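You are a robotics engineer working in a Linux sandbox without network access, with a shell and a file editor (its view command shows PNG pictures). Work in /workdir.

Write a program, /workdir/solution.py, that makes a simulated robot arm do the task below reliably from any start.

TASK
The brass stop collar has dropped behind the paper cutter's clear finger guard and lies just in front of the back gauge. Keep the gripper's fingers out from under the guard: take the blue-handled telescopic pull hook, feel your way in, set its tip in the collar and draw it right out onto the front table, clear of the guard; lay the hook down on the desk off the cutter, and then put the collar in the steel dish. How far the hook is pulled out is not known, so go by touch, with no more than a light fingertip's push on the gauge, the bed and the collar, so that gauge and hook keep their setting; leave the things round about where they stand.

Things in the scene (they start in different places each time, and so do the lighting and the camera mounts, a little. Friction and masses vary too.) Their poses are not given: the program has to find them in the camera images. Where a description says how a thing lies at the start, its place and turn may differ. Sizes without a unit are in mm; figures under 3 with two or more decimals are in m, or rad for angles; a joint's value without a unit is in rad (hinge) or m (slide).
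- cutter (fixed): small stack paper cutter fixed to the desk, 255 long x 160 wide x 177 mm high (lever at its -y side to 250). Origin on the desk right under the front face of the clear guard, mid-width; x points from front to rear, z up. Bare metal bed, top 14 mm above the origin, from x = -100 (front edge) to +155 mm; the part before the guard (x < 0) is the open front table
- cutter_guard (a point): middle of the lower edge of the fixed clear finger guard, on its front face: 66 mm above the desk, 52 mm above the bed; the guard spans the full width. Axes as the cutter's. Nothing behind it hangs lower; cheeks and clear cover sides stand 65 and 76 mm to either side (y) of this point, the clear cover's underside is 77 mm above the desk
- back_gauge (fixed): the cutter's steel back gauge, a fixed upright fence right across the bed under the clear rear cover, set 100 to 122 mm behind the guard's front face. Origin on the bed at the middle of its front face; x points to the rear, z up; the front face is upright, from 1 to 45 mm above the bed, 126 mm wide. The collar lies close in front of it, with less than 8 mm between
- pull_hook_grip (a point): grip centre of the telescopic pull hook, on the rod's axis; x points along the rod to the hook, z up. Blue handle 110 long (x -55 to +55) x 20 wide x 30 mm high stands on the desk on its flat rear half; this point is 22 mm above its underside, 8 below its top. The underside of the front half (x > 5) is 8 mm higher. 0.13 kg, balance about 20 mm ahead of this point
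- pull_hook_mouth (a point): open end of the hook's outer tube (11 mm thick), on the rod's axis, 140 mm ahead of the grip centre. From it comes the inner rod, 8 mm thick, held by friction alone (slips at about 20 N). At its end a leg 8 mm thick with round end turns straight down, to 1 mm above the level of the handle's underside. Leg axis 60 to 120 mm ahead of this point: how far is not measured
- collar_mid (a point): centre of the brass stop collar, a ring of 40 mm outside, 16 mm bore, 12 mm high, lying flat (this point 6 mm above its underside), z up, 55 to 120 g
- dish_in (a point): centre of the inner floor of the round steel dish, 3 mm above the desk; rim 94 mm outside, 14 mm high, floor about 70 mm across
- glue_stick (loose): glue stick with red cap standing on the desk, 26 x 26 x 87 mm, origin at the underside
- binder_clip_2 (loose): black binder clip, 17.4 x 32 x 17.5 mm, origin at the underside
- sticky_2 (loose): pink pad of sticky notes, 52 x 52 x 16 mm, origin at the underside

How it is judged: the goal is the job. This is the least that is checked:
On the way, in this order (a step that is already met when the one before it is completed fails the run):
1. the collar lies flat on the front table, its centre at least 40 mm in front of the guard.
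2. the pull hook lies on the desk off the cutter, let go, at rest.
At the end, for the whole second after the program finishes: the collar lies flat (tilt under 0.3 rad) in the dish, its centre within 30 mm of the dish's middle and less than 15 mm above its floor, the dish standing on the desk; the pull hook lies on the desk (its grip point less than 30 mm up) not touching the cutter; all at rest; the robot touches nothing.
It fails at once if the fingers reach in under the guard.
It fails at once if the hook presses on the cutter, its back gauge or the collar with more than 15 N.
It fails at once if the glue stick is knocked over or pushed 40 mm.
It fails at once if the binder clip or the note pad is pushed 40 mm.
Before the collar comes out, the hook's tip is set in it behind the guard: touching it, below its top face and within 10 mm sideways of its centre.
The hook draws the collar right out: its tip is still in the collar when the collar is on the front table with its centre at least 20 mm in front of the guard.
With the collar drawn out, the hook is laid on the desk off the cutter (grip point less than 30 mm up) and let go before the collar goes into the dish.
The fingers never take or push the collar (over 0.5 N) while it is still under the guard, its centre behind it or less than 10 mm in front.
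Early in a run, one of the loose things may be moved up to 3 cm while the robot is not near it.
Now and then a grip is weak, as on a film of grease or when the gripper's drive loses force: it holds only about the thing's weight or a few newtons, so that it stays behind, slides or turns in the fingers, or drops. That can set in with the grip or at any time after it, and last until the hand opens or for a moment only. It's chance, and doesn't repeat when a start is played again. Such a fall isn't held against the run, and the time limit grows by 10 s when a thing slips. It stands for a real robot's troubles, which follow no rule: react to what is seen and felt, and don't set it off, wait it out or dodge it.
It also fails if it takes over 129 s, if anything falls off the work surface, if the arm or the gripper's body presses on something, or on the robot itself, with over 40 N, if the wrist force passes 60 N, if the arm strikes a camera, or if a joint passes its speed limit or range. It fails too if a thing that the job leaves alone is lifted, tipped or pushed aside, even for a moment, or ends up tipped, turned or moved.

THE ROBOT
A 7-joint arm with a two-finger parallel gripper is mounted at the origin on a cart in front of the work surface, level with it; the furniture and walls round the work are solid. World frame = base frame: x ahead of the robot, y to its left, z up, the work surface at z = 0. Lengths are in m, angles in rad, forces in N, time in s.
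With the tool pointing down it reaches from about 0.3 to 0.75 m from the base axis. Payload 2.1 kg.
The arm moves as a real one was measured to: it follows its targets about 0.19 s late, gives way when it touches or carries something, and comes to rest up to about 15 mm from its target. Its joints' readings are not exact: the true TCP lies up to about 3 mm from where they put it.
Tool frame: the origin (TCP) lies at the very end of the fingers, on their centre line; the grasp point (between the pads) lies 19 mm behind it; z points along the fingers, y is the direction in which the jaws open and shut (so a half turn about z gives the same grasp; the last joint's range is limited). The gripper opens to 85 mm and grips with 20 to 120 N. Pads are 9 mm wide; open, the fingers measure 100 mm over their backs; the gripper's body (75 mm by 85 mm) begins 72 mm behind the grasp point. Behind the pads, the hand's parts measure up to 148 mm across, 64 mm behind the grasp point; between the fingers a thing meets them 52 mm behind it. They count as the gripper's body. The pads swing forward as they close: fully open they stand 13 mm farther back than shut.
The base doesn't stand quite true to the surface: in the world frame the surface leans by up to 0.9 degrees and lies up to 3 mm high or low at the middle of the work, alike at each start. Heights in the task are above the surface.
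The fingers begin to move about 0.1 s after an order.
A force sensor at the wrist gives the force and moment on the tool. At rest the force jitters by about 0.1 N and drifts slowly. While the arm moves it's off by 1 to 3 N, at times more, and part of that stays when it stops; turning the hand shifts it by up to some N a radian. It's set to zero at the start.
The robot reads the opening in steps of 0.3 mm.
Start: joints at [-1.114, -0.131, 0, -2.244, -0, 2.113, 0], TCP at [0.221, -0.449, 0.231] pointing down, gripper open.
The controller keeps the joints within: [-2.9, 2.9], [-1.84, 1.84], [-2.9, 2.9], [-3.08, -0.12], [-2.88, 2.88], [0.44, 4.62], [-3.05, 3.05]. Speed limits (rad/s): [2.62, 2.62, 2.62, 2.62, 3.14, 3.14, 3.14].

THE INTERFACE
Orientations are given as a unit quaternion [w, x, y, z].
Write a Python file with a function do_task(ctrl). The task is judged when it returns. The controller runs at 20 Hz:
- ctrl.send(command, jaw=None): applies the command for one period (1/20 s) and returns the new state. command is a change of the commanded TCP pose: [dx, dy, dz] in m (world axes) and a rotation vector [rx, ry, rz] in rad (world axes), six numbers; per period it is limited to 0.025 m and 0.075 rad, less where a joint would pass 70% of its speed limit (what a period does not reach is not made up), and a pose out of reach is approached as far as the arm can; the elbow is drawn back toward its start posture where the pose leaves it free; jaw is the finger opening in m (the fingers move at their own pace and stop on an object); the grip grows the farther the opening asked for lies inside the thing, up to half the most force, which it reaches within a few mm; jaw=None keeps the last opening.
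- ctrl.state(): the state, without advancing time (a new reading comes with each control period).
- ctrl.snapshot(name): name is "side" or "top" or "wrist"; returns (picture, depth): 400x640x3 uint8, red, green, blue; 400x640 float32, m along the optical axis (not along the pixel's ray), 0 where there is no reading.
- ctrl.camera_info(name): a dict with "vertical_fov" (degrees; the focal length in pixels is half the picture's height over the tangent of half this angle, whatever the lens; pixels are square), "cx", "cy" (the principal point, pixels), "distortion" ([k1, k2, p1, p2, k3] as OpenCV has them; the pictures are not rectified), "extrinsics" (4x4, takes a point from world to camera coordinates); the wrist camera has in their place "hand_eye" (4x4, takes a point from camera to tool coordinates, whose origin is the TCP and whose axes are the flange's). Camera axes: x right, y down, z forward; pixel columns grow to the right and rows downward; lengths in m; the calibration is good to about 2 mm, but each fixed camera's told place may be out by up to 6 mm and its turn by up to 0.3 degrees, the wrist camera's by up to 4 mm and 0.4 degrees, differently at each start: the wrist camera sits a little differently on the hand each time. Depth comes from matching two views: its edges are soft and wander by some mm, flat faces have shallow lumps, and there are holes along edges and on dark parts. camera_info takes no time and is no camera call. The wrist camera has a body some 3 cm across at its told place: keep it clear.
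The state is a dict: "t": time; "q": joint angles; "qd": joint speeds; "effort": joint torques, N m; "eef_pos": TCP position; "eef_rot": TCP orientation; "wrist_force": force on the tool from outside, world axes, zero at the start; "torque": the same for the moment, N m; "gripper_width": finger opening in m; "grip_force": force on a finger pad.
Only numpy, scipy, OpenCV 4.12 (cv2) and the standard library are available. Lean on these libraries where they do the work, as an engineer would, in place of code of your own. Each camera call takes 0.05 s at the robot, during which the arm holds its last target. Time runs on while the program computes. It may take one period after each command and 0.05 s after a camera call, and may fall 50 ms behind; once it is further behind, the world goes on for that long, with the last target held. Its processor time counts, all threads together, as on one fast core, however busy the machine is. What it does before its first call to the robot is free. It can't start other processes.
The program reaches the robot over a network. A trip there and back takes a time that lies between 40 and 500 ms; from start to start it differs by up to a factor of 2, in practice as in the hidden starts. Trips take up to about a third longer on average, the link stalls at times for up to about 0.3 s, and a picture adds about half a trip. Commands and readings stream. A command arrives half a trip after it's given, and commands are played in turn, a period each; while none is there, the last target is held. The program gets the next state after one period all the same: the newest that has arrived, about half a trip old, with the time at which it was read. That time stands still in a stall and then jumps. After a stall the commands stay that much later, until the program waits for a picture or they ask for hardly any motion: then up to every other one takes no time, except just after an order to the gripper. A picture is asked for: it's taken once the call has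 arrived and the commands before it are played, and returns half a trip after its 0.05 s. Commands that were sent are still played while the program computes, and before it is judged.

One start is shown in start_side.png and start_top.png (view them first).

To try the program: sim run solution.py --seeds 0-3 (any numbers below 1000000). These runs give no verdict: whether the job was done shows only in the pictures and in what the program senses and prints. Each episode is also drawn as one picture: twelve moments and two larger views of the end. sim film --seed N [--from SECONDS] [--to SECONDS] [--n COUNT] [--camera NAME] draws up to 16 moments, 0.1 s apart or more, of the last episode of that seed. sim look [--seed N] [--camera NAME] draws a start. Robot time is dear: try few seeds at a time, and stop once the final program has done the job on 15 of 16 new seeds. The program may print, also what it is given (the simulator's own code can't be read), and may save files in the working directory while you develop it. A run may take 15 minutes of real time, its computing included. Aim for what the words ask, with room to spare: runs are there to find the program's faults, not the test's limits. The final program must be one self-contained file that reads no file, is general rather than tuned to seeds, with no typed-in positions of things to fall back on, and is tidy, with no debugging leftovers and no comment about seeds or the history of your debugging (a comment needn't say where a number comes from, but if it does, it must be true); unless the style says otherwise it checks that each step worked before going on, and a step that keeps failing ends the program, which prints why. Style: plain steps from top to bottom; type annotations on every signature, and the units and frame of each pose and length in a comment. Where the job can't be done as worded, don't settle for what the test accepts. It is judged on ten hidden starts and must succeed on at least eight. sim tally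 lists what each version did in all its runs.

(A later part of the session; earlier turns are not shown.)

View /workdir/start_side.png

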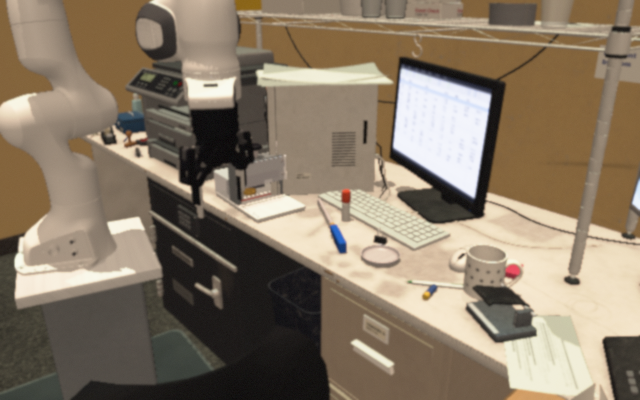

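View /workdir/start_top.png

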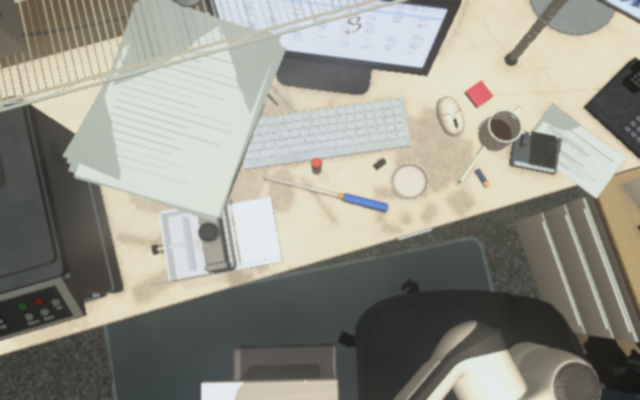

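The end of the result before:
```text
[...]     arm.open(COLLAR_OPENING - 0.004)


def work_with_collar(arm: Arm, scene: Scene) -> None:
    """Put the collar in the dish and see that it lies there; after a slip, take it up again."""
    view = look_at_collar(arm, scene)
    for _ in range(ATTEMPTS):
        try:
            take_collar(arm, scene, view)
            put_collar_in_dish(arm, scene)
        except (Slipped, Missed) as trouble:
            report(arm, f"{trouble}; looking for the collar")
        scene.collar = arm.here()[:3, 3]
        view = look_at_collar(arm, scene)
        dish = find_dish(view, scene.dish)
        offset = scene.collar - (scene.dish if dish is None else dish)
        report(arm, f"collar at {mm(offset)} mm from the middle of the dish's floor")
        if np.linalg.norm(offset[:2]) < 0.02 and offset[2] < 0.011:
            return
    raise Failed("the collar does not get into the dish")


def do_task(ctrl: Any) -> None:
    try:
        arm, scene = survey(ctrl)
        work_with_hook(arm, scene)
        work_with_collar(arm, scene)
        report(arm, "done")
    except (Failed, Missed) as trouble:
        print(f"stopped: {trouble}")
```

```bash
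cd /workdir; sed -n 312,795p solution.py; awk 'length>120{print FILENAME": "FNR}' solution.py; for n in $(grep -oE '^[A-Z_, ]+ =' solution.py | tr -d '=,' ); do c=$(grep -cw $n solution.py); [ $c -lt 2 ] && echo unused $n; done; grep -n lambda solution.py
```

```text

@dataclass
class View:
    hsv: Array  # the picture
    points: Array  # m, desk frame, one per pixel; NaN without a depth reading
    rays: Array  # direction of each pixel, desk axes
    eye: Array  # m, camera centre, desk frame

    def coloured(self, low: tuple, high: tuple) -> Array:
        return (cv2.inRange(self.hsv, low, high) > 0) & np.isfinite(self.points[..., 2])


def take_view(ctrl: Any, name: str, desk: Array) -> View:
    """Picture and point cloud of a camera; `desk` is the desk frame in the world frame."""
    picture, depth = ctrl.snapshot(name)
    info = ctrl.camera_info(name)
    camera = tcp_of(ctrl.state()) @ info["hand_eye"] if name == "wrist" else inv(info["extrinsics"])
    camera = inv(desk) @ camera
    rows, columns = depth.shape
    focal = rows / 2 / np.tan(np.radians(info["vertical_fov"]) / 2)
    lens = np.array([[focal, 0, info["cx"]], [0, focal, info["cy"]], [0, 0, 1]])
    flat, _ = cv2.initInverseRectificationMap(lens, np.asarray(info["distortion"]), np.eye(3), np.eye(3),
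                                              (columns, rows), cv2.CV_32FC2)
    rays = np.dstack([flat, np.ones(depth.shape)]) @ camera[:3, :3].T
    points = camera[:3, 3] + rays * np.where(depth > 0, depth, np.nan)[..., None]
    return View(cv2.cvtColor(picture, cv2.COLOR_RGB2HSV), points, rays, camera[:3, 3])


def blobs(mask: Array, least: int) -> list[Array]:
    """The connected parts of `mask` with at least `least` pixels, largest first."""
    count, labels, stats, _ = cv2.connectedComponentsWithStats(mask.astype(np.uint8))
    sizes = stats[:, cv2.CC_STAT_AREA]
    return [labels == i for i in sorted(range(1, count), key=lambda i: -sizes[i]) if sizes[i] >= least]


def within_reach(points: Array) -> Array:
    """Which of the points (m, desk or world frame) lie where the arm can work."""
    radius = np.hypot(points[..., 0], points[..., 1])
    return (radius > 0.3) & (radius < 0.88)


def thinned(points: Array, most: int) -> Array:
    return points[::len(points) // most + 1]


def find_desk(view: View) -> Array:
    """The work surface's frame, in the frame of the view's points."""
    points = view.points[within_reach(view.points) & (np.abs(view.points[..., 2]) < 0.03)]
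    points = thinned(points, 6000)
    design = np.c_[points[:, :2], np.ones(len(points))]
    triples = np.random.default_rng(0).integers(len(points), size=(200, 3))
    planes = (np.linalg.pinv(design[triples]) @ points[triples, 2][..., None])[..., 0]
    plane = planes[np.argmax((np.abs(planes @ design.T - points[:, 2]) < 0.002).sum(1))]
    for _ in range(3):
        near = np.abs(design @ plane - points[:, 2]) < 0.004
        plane = np.linalg.lstsq(design[near], points[near, 2], rcond=None)[0]
    return displaced(np.eye(4), np.array([0, 0, plane[2], plane[1], -plane[0], 0]))


def find_cutter(view: View) -> Array:
    """Rough cutter pose (desk frame) from above: a low flat rectangle with a tall frame behind it."""
    height = cv2.medianBlur(np.nan_to_num(view.points[..., 2], nan=-1).astype(np.float32), 5)
    low = ((np.abs(height - BED) < 0.005) & within_reach(view.points)).astype(np.uint8)
    low = cv2.morphologyEx(cv2.morphologyEx(low, cv2.MORPH_CLOSE, np.ones((3, 3))), cv2.MORPH_OPEN,
                           cv2.getStructuringElement(cv2.MORPH_ELLIPSE, (15, 15)))
    tall = view.points[(height > 0.10) & (height < 0.20)]
    best, best_count = None, 50
    for blob in blobs(low, 800):
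        points = view.points[blob & np.isfinite(view.points[..., 2])]
        centre, size, angle = cv2.minAreaRect(points[:, :2].astype(np.float32))
        if np.abs(np.sort(size) - TABLE_SIZE).max() > 0.03:
            continue
        for side in (0, np.pi):
            table = pose((*centre, 0), np.radians(angle) + (size[0] > size[1]) * np.pi / 2 + side)
            cutter = table @ pose((TABLE_SIZE[0] - min(size) / 2, 0, 0))
            x, y, _ = carry(inv(cutter), tall).T
            count = np.sum((x > -0.01) & (x < 0.07) & (np.abs(y) < 0.08))
            if count > best_count:
                best, best_count = cutter, count
    if best is None:
        raise Failed("the cutter is not to be seen")
    return best


def refine_cutter(view: View, cutter: Array) -> Array:
    """Cutter pose (desk frame) from the guard's face and the front table, as the wrist camera sees them."""
    points = carry(inv(cutter), view.points.reshape(-1, 3))
    x, y, z = points.T
    band = points[(np.abs(x) < 0.03) & (np.abs(y) < 0.11) & (z > 0.078) & (z < 0.11)]
    table = z[(x > -0.08) & (x < -0.02) & (np.abs(y) < 0.06) & (np.abs(z - BED) < 0.012)]
    middle = thinned(band[np.abs(band[:, 1]) < 0.06], 1000)
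    if len(middle) < 200 or len(table) < 200:
        raise Missed("the guard is not where it was seen from above")
    offset, slope = least_squares(lambda p: p[0] + p[1] * middle[:, 1] - middle[:, 0],
                                  [np.median(middle[:, 0]), 0], loss="cauchy", f_scale=0.002).x
    face = band[np.abs(offset + slope * band[:, 1] - band[:, 0]) < 0.004]
    centre = np.percentile(face[:, 1], [1, 99]).mean()
    return cutter @ pose((offset + slope * centre, centre, np.median(table) - BED), -np.arctan(slope))


def find_glue(view: View) -> Optional[Array]:
    """The glue stick's red cap (m, desk frame), if it is in view."""
    red = view.coloured((0, 120, 50), (10, 255, 255)) | view.coloured((177, 120, 50), (180, 255, 255))
    for blob in blobs(red & (np.abs(view.points[..., 2] - GLUE_HEIGHT) < 0.02) & within_reach(view.points), 20):
        cap = view.points[blob]
        if np.ptp(cap[:, :2], axis=0).max() < 0.045:
            return np.median(cap, axis=0)
    return None


def blue_pixels(view: View) -> Array:
    return view.coloured((100, 120, 30), (122, 255, 255))


def spot_hook(view: View) -> Optional[Array]:
    """Rough pose (desk frame) of the lying hook: a long blue handle with a rod at one end."""
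    lying = blue_pixels(view) & (np.abs(view.points[..., 2] - 0.035) < 0.035) & within_reach(view.points)
    cloud = view.points[np.abs(view.points[..., 2] - 0.035) < 0.035]
    for blob in blobs(lying, 100):
        handle = view.points[blob]
        centre = handle.mean(0)
        axis = np.linalg.eigh(np.cov(handle[:, :2].T))[1][:, -1]
        guesses = []
        for ahead in (axis, -axis):
            along = (handle - centre)[:, :2] @ ahead
            if np.ptp(along) < 0.06:
                continue
            front = np.percentile(along, 99.5)
            top = np.percentile(handle[along > front - 0.04, 2], 70)
            place = centre[:2] + (front - HANDLE_HALF[0]) * ahead
            hook = pose((*place, top - HANDLE_TOP), np.arctan2(ahead[1], ahead[0]))
            x, y, z = carry(inv(hook), cloud).T
            guesses.append((np.sum((x > 0.06) & (x < 0.11) & (np.abs(y) < 0.008) & (np.abs(z - 0.003) < 0.009)), hook))
        if guesses and max(count for count, _ in guesses) > 20:
            return max(guesses, key=lambda guess: guess[0])[1]
    return None


def fit_hook(view: View, hook: Array) -> Optional[Array]:
    """Hook pose (desk frame) fitted to the handle and the rod near the pose `hook`; None if it isn't there."""
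    points = view.points.reshape(-1, 3)
    x, y, z = carry(inv(hook), points).T
    near = (x > -0.06) & (x < 0.26) & (np.abs(y) < 0.03) & (np.abs(z) < 0.04)
    points, rays, blue = points[near], view.rays.reshape(-1, 3)[near], blue_pixels(view).ravel()[near]
    for gate, reach in ((0.010, 0.12), (0.005, 0.17), (0.0025, 0.25)):  # m from the surface, m along the hook
        local = carry(inv(hook), points)
        x, y, z = local.T
        radius = np.where(x < MOUTH, TUBE_RADIUS, ROD_RADIUS)
        on_rod = (x > 0.072) & (x < reach) & (np.abs(np.hypot(y, z) - radius) < gate) & (z > -gate / 2)
        on_top = blue & (x < 0.05) & (np.abs(y) < 0.006) & (np.abs(z - HANDLE_TOP) < gate)
        if on_rod.sum() < 100 or on_top.sum() < 100:
            return None
        rod, top = thinned(np.c_[local, radius][on_rod], 1200), thinned(local[on_top], 300)

        def misfit(p: Array) -> Array:
            """Distances (m) from the surface for an axis y = p0 + p1 x, z = p2 + p3 x (hook frame)."""
            off_rod = np.hypot(rod[:, 1] - p[0] - p[1] * rod[:, 0], rod[:, 2] - p[2] - p[3] * rod[:, 0])
            return np.r_[off_rod - rod[:, 3], top[:, 2] - p[2] - p[3] * top[:, 0] - HANDLE_TOP,
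                         10 * (p[0] + p[1] * middle[0] - middle[1]) * np.ones(1)]

        # Colour is sharper than depth: the handle's outline gives its middle line and its front end.
        eye, sights = carry(inv(hook), view.eye), rays[blue] @ hook[:3, :3]
        outline = eye + sights * ((HANDLE_TOP - eye[2]) / sights[:, 2])[:, None]
        front = np.percentile(outline[:, 0], 99.7)
        nose = outline[(outline[:, 0] > front - 0.02) & (outline[:, 0] < front - 0.004)]
        if len(nose) < 30:
            return None
        far_side = np.sign(-eye[1])  # the near side face would widen the outline
        middle = (nose[:, 0].mean(), far_side * (np.percentile(far_side * nose[:, 1], 98) - 0.96 * HANDLE_HALF[1]))
        p = least_squares(misfit, np.zeros(4), loss="soft_l1", f_scale=gate / 3, x_scale=[1, 8, 1, 8]).x
        hook = hook @ pose((front - HANDLE_HALF[0], p[0], p[2]), np.arctan(p[1]), -np.arctan(p[3]))
    return hook


def rough_hook_length(view: View, hook: Array) -> float:
    """Hook x (m) of the leg, from where the rod's top ends in the picture."""
    x, y, z = carry(inv(hook), view.points.reshape(-1, 3)).T
    along = np.sort(x[(x > MOUTH) & (x < 0.275) & (np.abs(y) < 0.003) & (z > 0.001) & (z < 0.008)])
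    if len(along) < 30:
        raise Missed("the hook's rod is not to be seen")
    end = along[np.argmax(np.append(np.diff(along), 1) > 0.005)]
    return float(np.clip(end + 0.002, 0.2, 0.26))  # the top bends away just before the leg


def find_clutter(view: View, hook: Array, length: float) -> Array:
    """Points (m, desk frame) on what stands round the hook, which lies at `hook` and is `length` (m) long."""
    x, y, z = np.moveaxis(carry(inv(hook), view.points), -1, 0)
    near = (np.abs(x - 0.1) < 0.24) & (np.abs(y) < 0.12) & (z > 0.009 - AXIS_HEIGHT) & (z < 0.03)
    near &= (np.abs(y) > 0.018) | (x > length + 0.03)
    solid = cv2.morphologyEx(near.astype(np.uint8), cv2.MORPH_OPEN, np.ones((3, 3))) > 0  # no stray edge pixels
    return thinned(view.points[solid], 5000)


def find_collar(view: View, region: Callable[[Array], Array]) -> Optional[Array]:
    """Centre (m, desk frame) of the collar among the points that `region` accepts."""
    brass = view.coloured((10, 92, 25), (34, 255, 255)) & region(view.points)
    for blob in blobs(brass, 40):
        ring = view.points[brass]  # the rod may cut the collar's picture in two
        ring = thinned(ring[np.linalg.norm(ring - np.median(view.points[blob], axis=0), axis=1) < 0.036], 800)
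        ahead = (np.median(ring, axis=0) - view.eye)[:2]
        ahead /= np.linalg.norm(ahead)
        axes = np.array([ahead, [-ahead[1], ahead[0]]])  # away from the camera, and across
        (near, right), (far, left) = np.percentile(ring[:, :2] @ axes.T, [3, 97], axis=0)
        if not 0.027 < max(far - near, left - right) < 0.055:
            continue

        def misfit(centre: Array) -> Array:
            """Distances (m) of the points from the collar's top and outer wall."""
            out = np.linalg.norm(ring[:, :2] - centre[:2], axis=1) - COLLAR_RADIUS
            up = ring[:, 2] - centre[2] - COLLAR_HEIGHT / 2
            return np.hypot(np.maximum(out, 0), np.maximum(up, 0)) + np.minimum(np.maximum(out, up), 0)

        start = np.r_[[near + 0.95 * COLLAR_RADIUS, (left + right) / 2] @ axes,
                      np.percentile(ring[:, 2], 80) - COLLAR_HEIGHT / 2]
        return least_squares(misfit, start, loss="cauchy", f_scale=0.001, x_scale=0.001).x
    return None


def find_dish(view: View, near: Optional[Array] = None) -> Optional[Array]:
    """Centre of the dish's floor (m, desk frame): a low ring on the desk, within 6 cm of `near` if given."""
    cell = 0.003  # m
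    points = view.points[within_reach(view.points) & (np.abs(view.points[..., 2]) < 0.035)]
    if near is not None:
        points = points[np.linalg.norm(points[:, :2] - near[:2], axis=1) < 0.12]
    if len(points) < 500:
        return None
    corner = points[:, :2].min(0)
    index = ((points[:, :2] - corner) / cell).astype(int)
    seen, total = np.zeros((2, *(index.max(0) + 1)), np.float32)
    np.add.at(seen, tuple(index.T), 1)
    np.add.at(total, tuple(index.T), points[:, 2])
    height, known = total / np.maximum(seen, 1), (seen > 0).astype(np.float32)
    rows, columns = np.mgrid[-20:21, -20:21] * cell
    radius, angle = np.hypot(rows, columns), np.arctan2(rows, columns)

    def mean_height(mask: Array) -> Array:
        """Mean height (m) under `mask` laid about each cell; NaN where too little of it is seen."""
        weight, sums = (cv2.filter2D(layer, -1, mask.astype(np.float32), borderType=cv2.BORDER_CONSTANT)
                        for layer in (known, height))
        return np.where(weight > 0.3 * mask.sum(), sums / np.maximum(weight, 1), np.nan)

    # In every sector the rim must stand above what lies just inside and just outside it.
    floor = mean_height((radius > 0.024) & (radius < 0.034))
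    score = np.zeros_like(height)
    for sector in range(8):
        wedge = np.floor(angle / (np.pi / 4)) % 8 == sector
        rim = mean_height(wedge & (np.abs(radius - DISH_RADIUS) < 0.003))
        outside = mean_height(wedge & (radius > 0.052) & (radius < 0.060))
        score += np.nan_to_num(np.clip(rim - np.fmax(floor, outside), -0.004, 0.008)) / 8
    score[np.isnan(floor)] = 0
    peak = np.unravel_index(np.argmax(score), score.shape)
    if score[peak] < 0.001:
        return None
    return np.r_[corner + (np.array(peak) + 0.5) * cell, floor[peak]]


# ---------------------------------------------------------------- the steps

@dataclass
class Scene:
    """What is known of the things. Poses and points (m) are in the desk frame."""
    cutter: Array  # pose
    hook: Array  # pose where it was last seen lying
    dish: Array  # centre of its floor
    glue: Optional[Array]  # its cap
    hook_home: Optional[Array] = None  # pose where the hook was first taken from
    hook_length: float = 0.0  # m, x of the leg in the hook frame
    clutter: Optional[Array] = None  # points on the things that stood round it there
    collar: Optional[Array] = None  # centre

    def tip_offset(self) -> Array:
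        """The tip frame in the hook frame."""
        return pose((self.hook_length, 0, -LEG_DROP))

    def in_cutter(self, point: Array) -> Array:
        """A point (m) of the desk frame, in the cutter frame."""
        return carry(inv(self.cutter), point)

    def off_cutter(self, points: Array) -> Array:
        """Distance (m) of points (desk frame) from the cutter's bed, seen from above; negative over it."""
        x, y, _ = self.in_cutter(points).T
        return np.maximum(-TABLE_SIZE[0] - x, np.abs(y) - TABLE_SIZE[1] / 2)

    def hook_axis(self, hook: Array) -> Array:
        """Points (m, desk frame) along the hook at the pose `hook`, from the handle's end to the leg."""
        return carry(hook, np.outer(np.linspace(-HANDLE_HALF[0], self.hook_length, 40), [1, 0, 0]))

    def collar_is_out(self) -> bool:
        return self.collar is not None and self.in_cutter(self.collar)[0] < COLLAR_OUT


def report(arm: Arm, text: str) -> None:
    print(f"{arm.state['t']:5.1f} s  {text}")


def look(arm: Arm, scene: Scene, camera: str = "wrist") -> View:
    """Take a picture, and note where the glue stick now stands."""
    view = take_view(arm.ctrl, camera, arm.desk)
    arm.state = arm.ctrl.state()
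    glue = find_glue(view)
    if glue is not None:
        scene.glue = glue
    return view


def look_from_above(arm: Arm, scene: Scene) -> View:
    """Swing the hand back to where it started, out of the top camera's way, take a picture and return."""
    above = raised(arm.goal, 0.06)  # desk frame
    arm.move(above)
    arm.move(pose(arm.start, yaw_of(above) + bearing(arm.start) - bearing(above[:3, 3])), 0.2)
    view = look(arm, scene, "top")
    arm.move(above, 0.2)
    return view


def survey(ctrl: Any) -> tuple[Arm, Scene]:
    """Find the desk and the things on it from above."""
    view = take_view(ctrl, "top", np.eye(4))
    desk = find_desk(view)
    view = View(view.hsv, carry(inv(desk), view.points), view.rays @ desk[:3, :3], carry(inv(desk), view.eye))
    hook, dish = spot_hook(view), find_dish(view)
    if hook is None or dish is None:
        raise Failed(f"the {'hook' if hook is None else 'dish'} is not to be seen")
    return Arm(ctrl, desk), Scene(find_cutter(view), hook, dish, find_glue(view))


def look_at_hook(arm: Arm, scene: Scene) -> None:
    """Hover over the lying hook and measure its pose."""
    arm.steer(inv(leaning_hand(HOOK_GRASP, HOOK_LEAN)))
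    arm.jaw = HOOK_OPENING
    for _ in range(3):
        arm.move(pose(scene.hook[:3, 3], yaw_of(scene.hook)) @ pose((-0.015, 0, 0.075)), 0.18)
        arm.hold(0.4)
        view = look(arm, scene)
        rough = spot_hook(view)
        hook = None if rough is None else fit_hook(view, rough)
        if hook is not None:
            scene.hook = hook
            if scene.hook_home is None:
                scene.hook_home = pose(hook[:3, 3], yaw_of(hook))
                scene.hook_length = rough_hook_length(view, hook)
                scene.clutter = find_clutter(view, hook, scene.hook_length)
            return
        if rough is None:
            rough = spot_hook(look_from_above(arm, scene))
        if rough is not None:
            scene.hook = rough
    raise Failed("the hook is not to be seen")


def check_hook(arm: Arm, scene: Scene, view: View, tolerance: float = 0.0022) -> Array:
    """The tip's pose in the tool frame; the middle of the tube must not have moved by `tolerance` (m)."""
    expected = arm.here() @ inv(scene.tip_offset())
    hook = fit_hook(view, expected)
    if hook is None:
        raise Slipped("the hook is not where it was gripped")
    tube = np.array([0.12, 0, 0])  # m, hook frame
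    shift = carry(inv(expected) @ hook, tube) - tube
    if np.linalg.norm(shift) > tolerance:
        raise Slipped(f"the hook has moved by {mm(shift)} mm in the fingers")
    return inv(arm.tcp()) @ hook @ scene.tip_offset()


def glue_clearance(scene: Scene, paths: list[tuple[Array, Array]]) -> float:
    """Least distance (m) from the glue stick to the segments (m, desk frame), seen from above."""
    if scene.glue is None:
        return np.inf
    return min(distance_to_segment(scene.glue, start, end) for start, end in paths)


def swing_hook(arm: Arm, scene: Scene, goal: Array) -> None:
    """Carry the hook until its tip is at `goal` (desk frame): low, unless the glue stick is in the way."""
    start, change = arm.goal, difference(goal, arm.goal)
    stages = [displaced(start, change * share) for share in np.linspace(0, 1, 12)]
    rods = [(tip[:3, 3], carry(tip, (-scene.hook_length - 0.055, 0, 0))) for tip in stages]
    hands = [tuple(carry(tip, (-scene.hook_length + x, 0, 0)) for x in (0, -0.06)) for tip in stages]
    if glue_clearance(scene, rods) < 0.03 or glue_clearance(scene, hands) < 0.08:
        height = GLUE_HEIGHT + 0.025  # m, desk z of the tip
        for tip in (start, goal):
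            arm.move(pose((*tip[:2, 3], height), yaw_of(tip)))
    arm.move(goal, 0.12)


def take_hook(arm: Arm, scene: Scene) -> None:
    """Grip the hook where it lies, lift it and measure how it sits in the hand."""
    if scene.hook[2, 3] < scene.hook_home[2, 3] - 0.007:
        raise Failed("the hook has fallen on its side")
    grasp = leaning_hand(HOOK_GRASP, HOOK_LEAN)  # tool pose, hook frame
    x, y, z = scene.in_cutter(carry(scene.hook, HOOK_GRASP))
    if x > -TABLE_SIZE[0] - 0.012 and abs(y) < TABLE_SIZE[1] / 2 + 0.03:  # keep the fingers off the table
        grasp = raised(grasp, np.clip(BED + 0.009 - z, 0, 0.008))
    arm.steer(inv(grasp) @ scene.tip_offset())
    tip = scene.hook @ scene.tip_offset()
    arm.move(raised(tip, 0.025))
    arm.move(tip, 0.03)
    arm.settle(0.003, 1.6)
    arm.grip(2 * HANDLE_HALF[1])
    x, y, _ = scene.in_cutter(tip[:3, 3])
    if x > PORCH + 0.02 and abs(y) < TABLE_SIZE[1] / 2:
        back_out(arm, scene)
    else:
        arm.move(pose((*tip[:2, 3], scene.hook_home[2, 3] + 0.02), yaw_of(tip)), 0.05)
        if x > PORCH + 0.02:  # beside the cutter's frame: come back along the rod before swinging
            arm.move(arm.goal @ pose((PORCH - x, 0, 0)))
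    arm.hold(0.2)
    arm.steer(check_hook(arm, scene, look(arm, scene), 0.009))


def back_out(arm: Arm, scene: Scene) -> None:
    """Raise the tip over the collar and bring it back along the rod until it is in front of the guard."""
    x, y, _ = scene.in_cutter(arm.goal[:3, 3])
    heading = yaw_of(inv(scene.cutter) @ arm.goal)  # rad, cutter frame
    arm.move(scene.cutter @ pose((x, y, BED + PASS_HEIGHT), heading, WORK_PITCH), 0.03)
    arm.settle(0.004, 1.2)
    if x > PORCH:
        porch = (PORCH, y + (PORCH - x) * np.tan(heading), BED + PASS_HEIGHT)  # m, cutter frame
        arm.move(scene.cutter @ pose(porch, heading, WORK_PITCH), 0.06)
        arm.hold(0.2)


def roomy(scene: Scene, hooks: list[Array], travel: float) -> Array:
    """The first of the hook poses (desk frame) with room for arm and hand, or else the best of them.

    The hand also needs room to go `travel` (m) forward from there.
    """
    def shortfall(hook: Array) -> float:
        """Metres that are lacking, of reach or of distance from the glue stick."""
        wrist = carry(hook @ leaning_hand(HOOK_GRASP, HOOK_LEAN), WRIST)
        room = glue_clearance(scene, [(carry(hook, (-0.08, 0, 0)), carry(hook, (travel, 0, 0)))])
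        return max(np.linalg.norm(wrist - SHOULDER) - EASY_REACH, 2 * (GLUE_ROOM - room), 0.0)

    return min(hooks, key=shortfall)


def sight_collar(arm: Arm, scene: Scene) -> None:
    """Tip the hook's nose up, so that the wrist camera sees under the guard, and find cutter and collar."""
    # The rod points at the bed's right rear, beside the collar, so as not to hide it (m, cutter frame).
    x = PORCH - max(0.22, 0.93 * scene.hook_length)
    hook = roomy(scene, [scene.cutter @ pose((x, y, 0.068), np.arctan2(-0.085 - y, 0.09 - x), SIGHT_PITCH)
                         for y in np.arange(0.01, 0.075, 0.01)], 0.02)
    swing_hook(arm, scene, hook @ scene.tip_offset())
    arm.hold(0.5)
    view = look(arm, scene)
    arm.steer(displaced(arm.point, difference(check_hook(arm, scene, view), arm.point) / 2))
    scene.cutter = refine_cutter(view, scene.cutter)

    def on_bed(points: Array) -> Array:
        x, y, z = np.moveaxis(scene.in_cutter(points), -1, 0)
        return (x > -0.11) & (x < 0.14) & (np.abs(y) < 0.08) & (z > BED - 0.004) & (z < BED + 0.02)

    collar = find_collar(view, on_bed)
    if collar is None:
        raise Missed("the collar is not to be seen on the bed")
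    scene.collar = collar
    report(arm, f"collar at {mm(scene.in_cutter(collar))} mm in the cutter frame")


def lay_lane(scene: Scene) -> Array:
    """Frame (desk) on the bed under the collar's centre; the hook goes in and out along its x axis."""
    x, y, _ = scene.in_cutter(scene.collar)
    way = x - DRAW_END  # m, along cutter x
    ends = sorted(np.arange(-0.04, 0.041, 0.005), key=lambda end: abs(end - y))  # m, cutter y: between the cheeks
    hooks = [scene.cutter @ pose((DRAW_END, end, BED), np.arctan2(y - end, way), DRAWN_PITCH) @ inv(scene.tip_offset())
             for end in ends if end == ends[0] or abs(y - end) < 0.35 * way]
    return pose(carry(scene.cutter, (x, y, BED)), yaw_of(roomy(scene, hooks, way + 0.02)))


def along_lane(scene: Scene, lane: Array, cutter_x: float) -> float:
    """Lane x (m) at which the lane crosses `cutter_x` (m)."""
    local = inv(scene.cutter) @ lane
    return float((cutter_x - local[0, 3]) / local[0, 0])


def tip_at(lane: Array, x: float, height: float, y: float = 0.0, pitch: float = WORK_PITCH) -> Array:
    """Tip pose (desk frame) at `x`, `y` and `height` (m) in the lane's frame."""
    return lane @ pose((x, y, height), pitch=pitch)


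def feel_bed(arm: Arm, scene: Scene, lane: Array) -> Array:
    """Touch the front table with the tip; returns the lane at the height that was felt."""
    x = min(along_lane(scene, lane, PORCH + 0.01), -0.032)  # m, lane frame: not on the collar
    arm.move(tip_at(lane, x - 0.01, 0.03), 0.1)
    arm.move(tip_at(lane, x, 0.007))
    arm.hold(0.8)
unused BORE_RADIUS
unused DISH_FLOOR
344:    return [labels == i for i in sorted(range(1, count), key=lambda i: -sizes[i]) if sizes[i] >= least]
405:    offset, slope = least_squares(lambda p: p[0] + p[1] * middle[:, 1] - middle[:, 0],
446:            return max(guesses, key=lambda guess: guess[0])[1]
773:    ends = sorted(np.arange(-0.04, 0.041, 0.005), key=lambda end: abs(end - y))  # m, cutter y: between the cheeks
```

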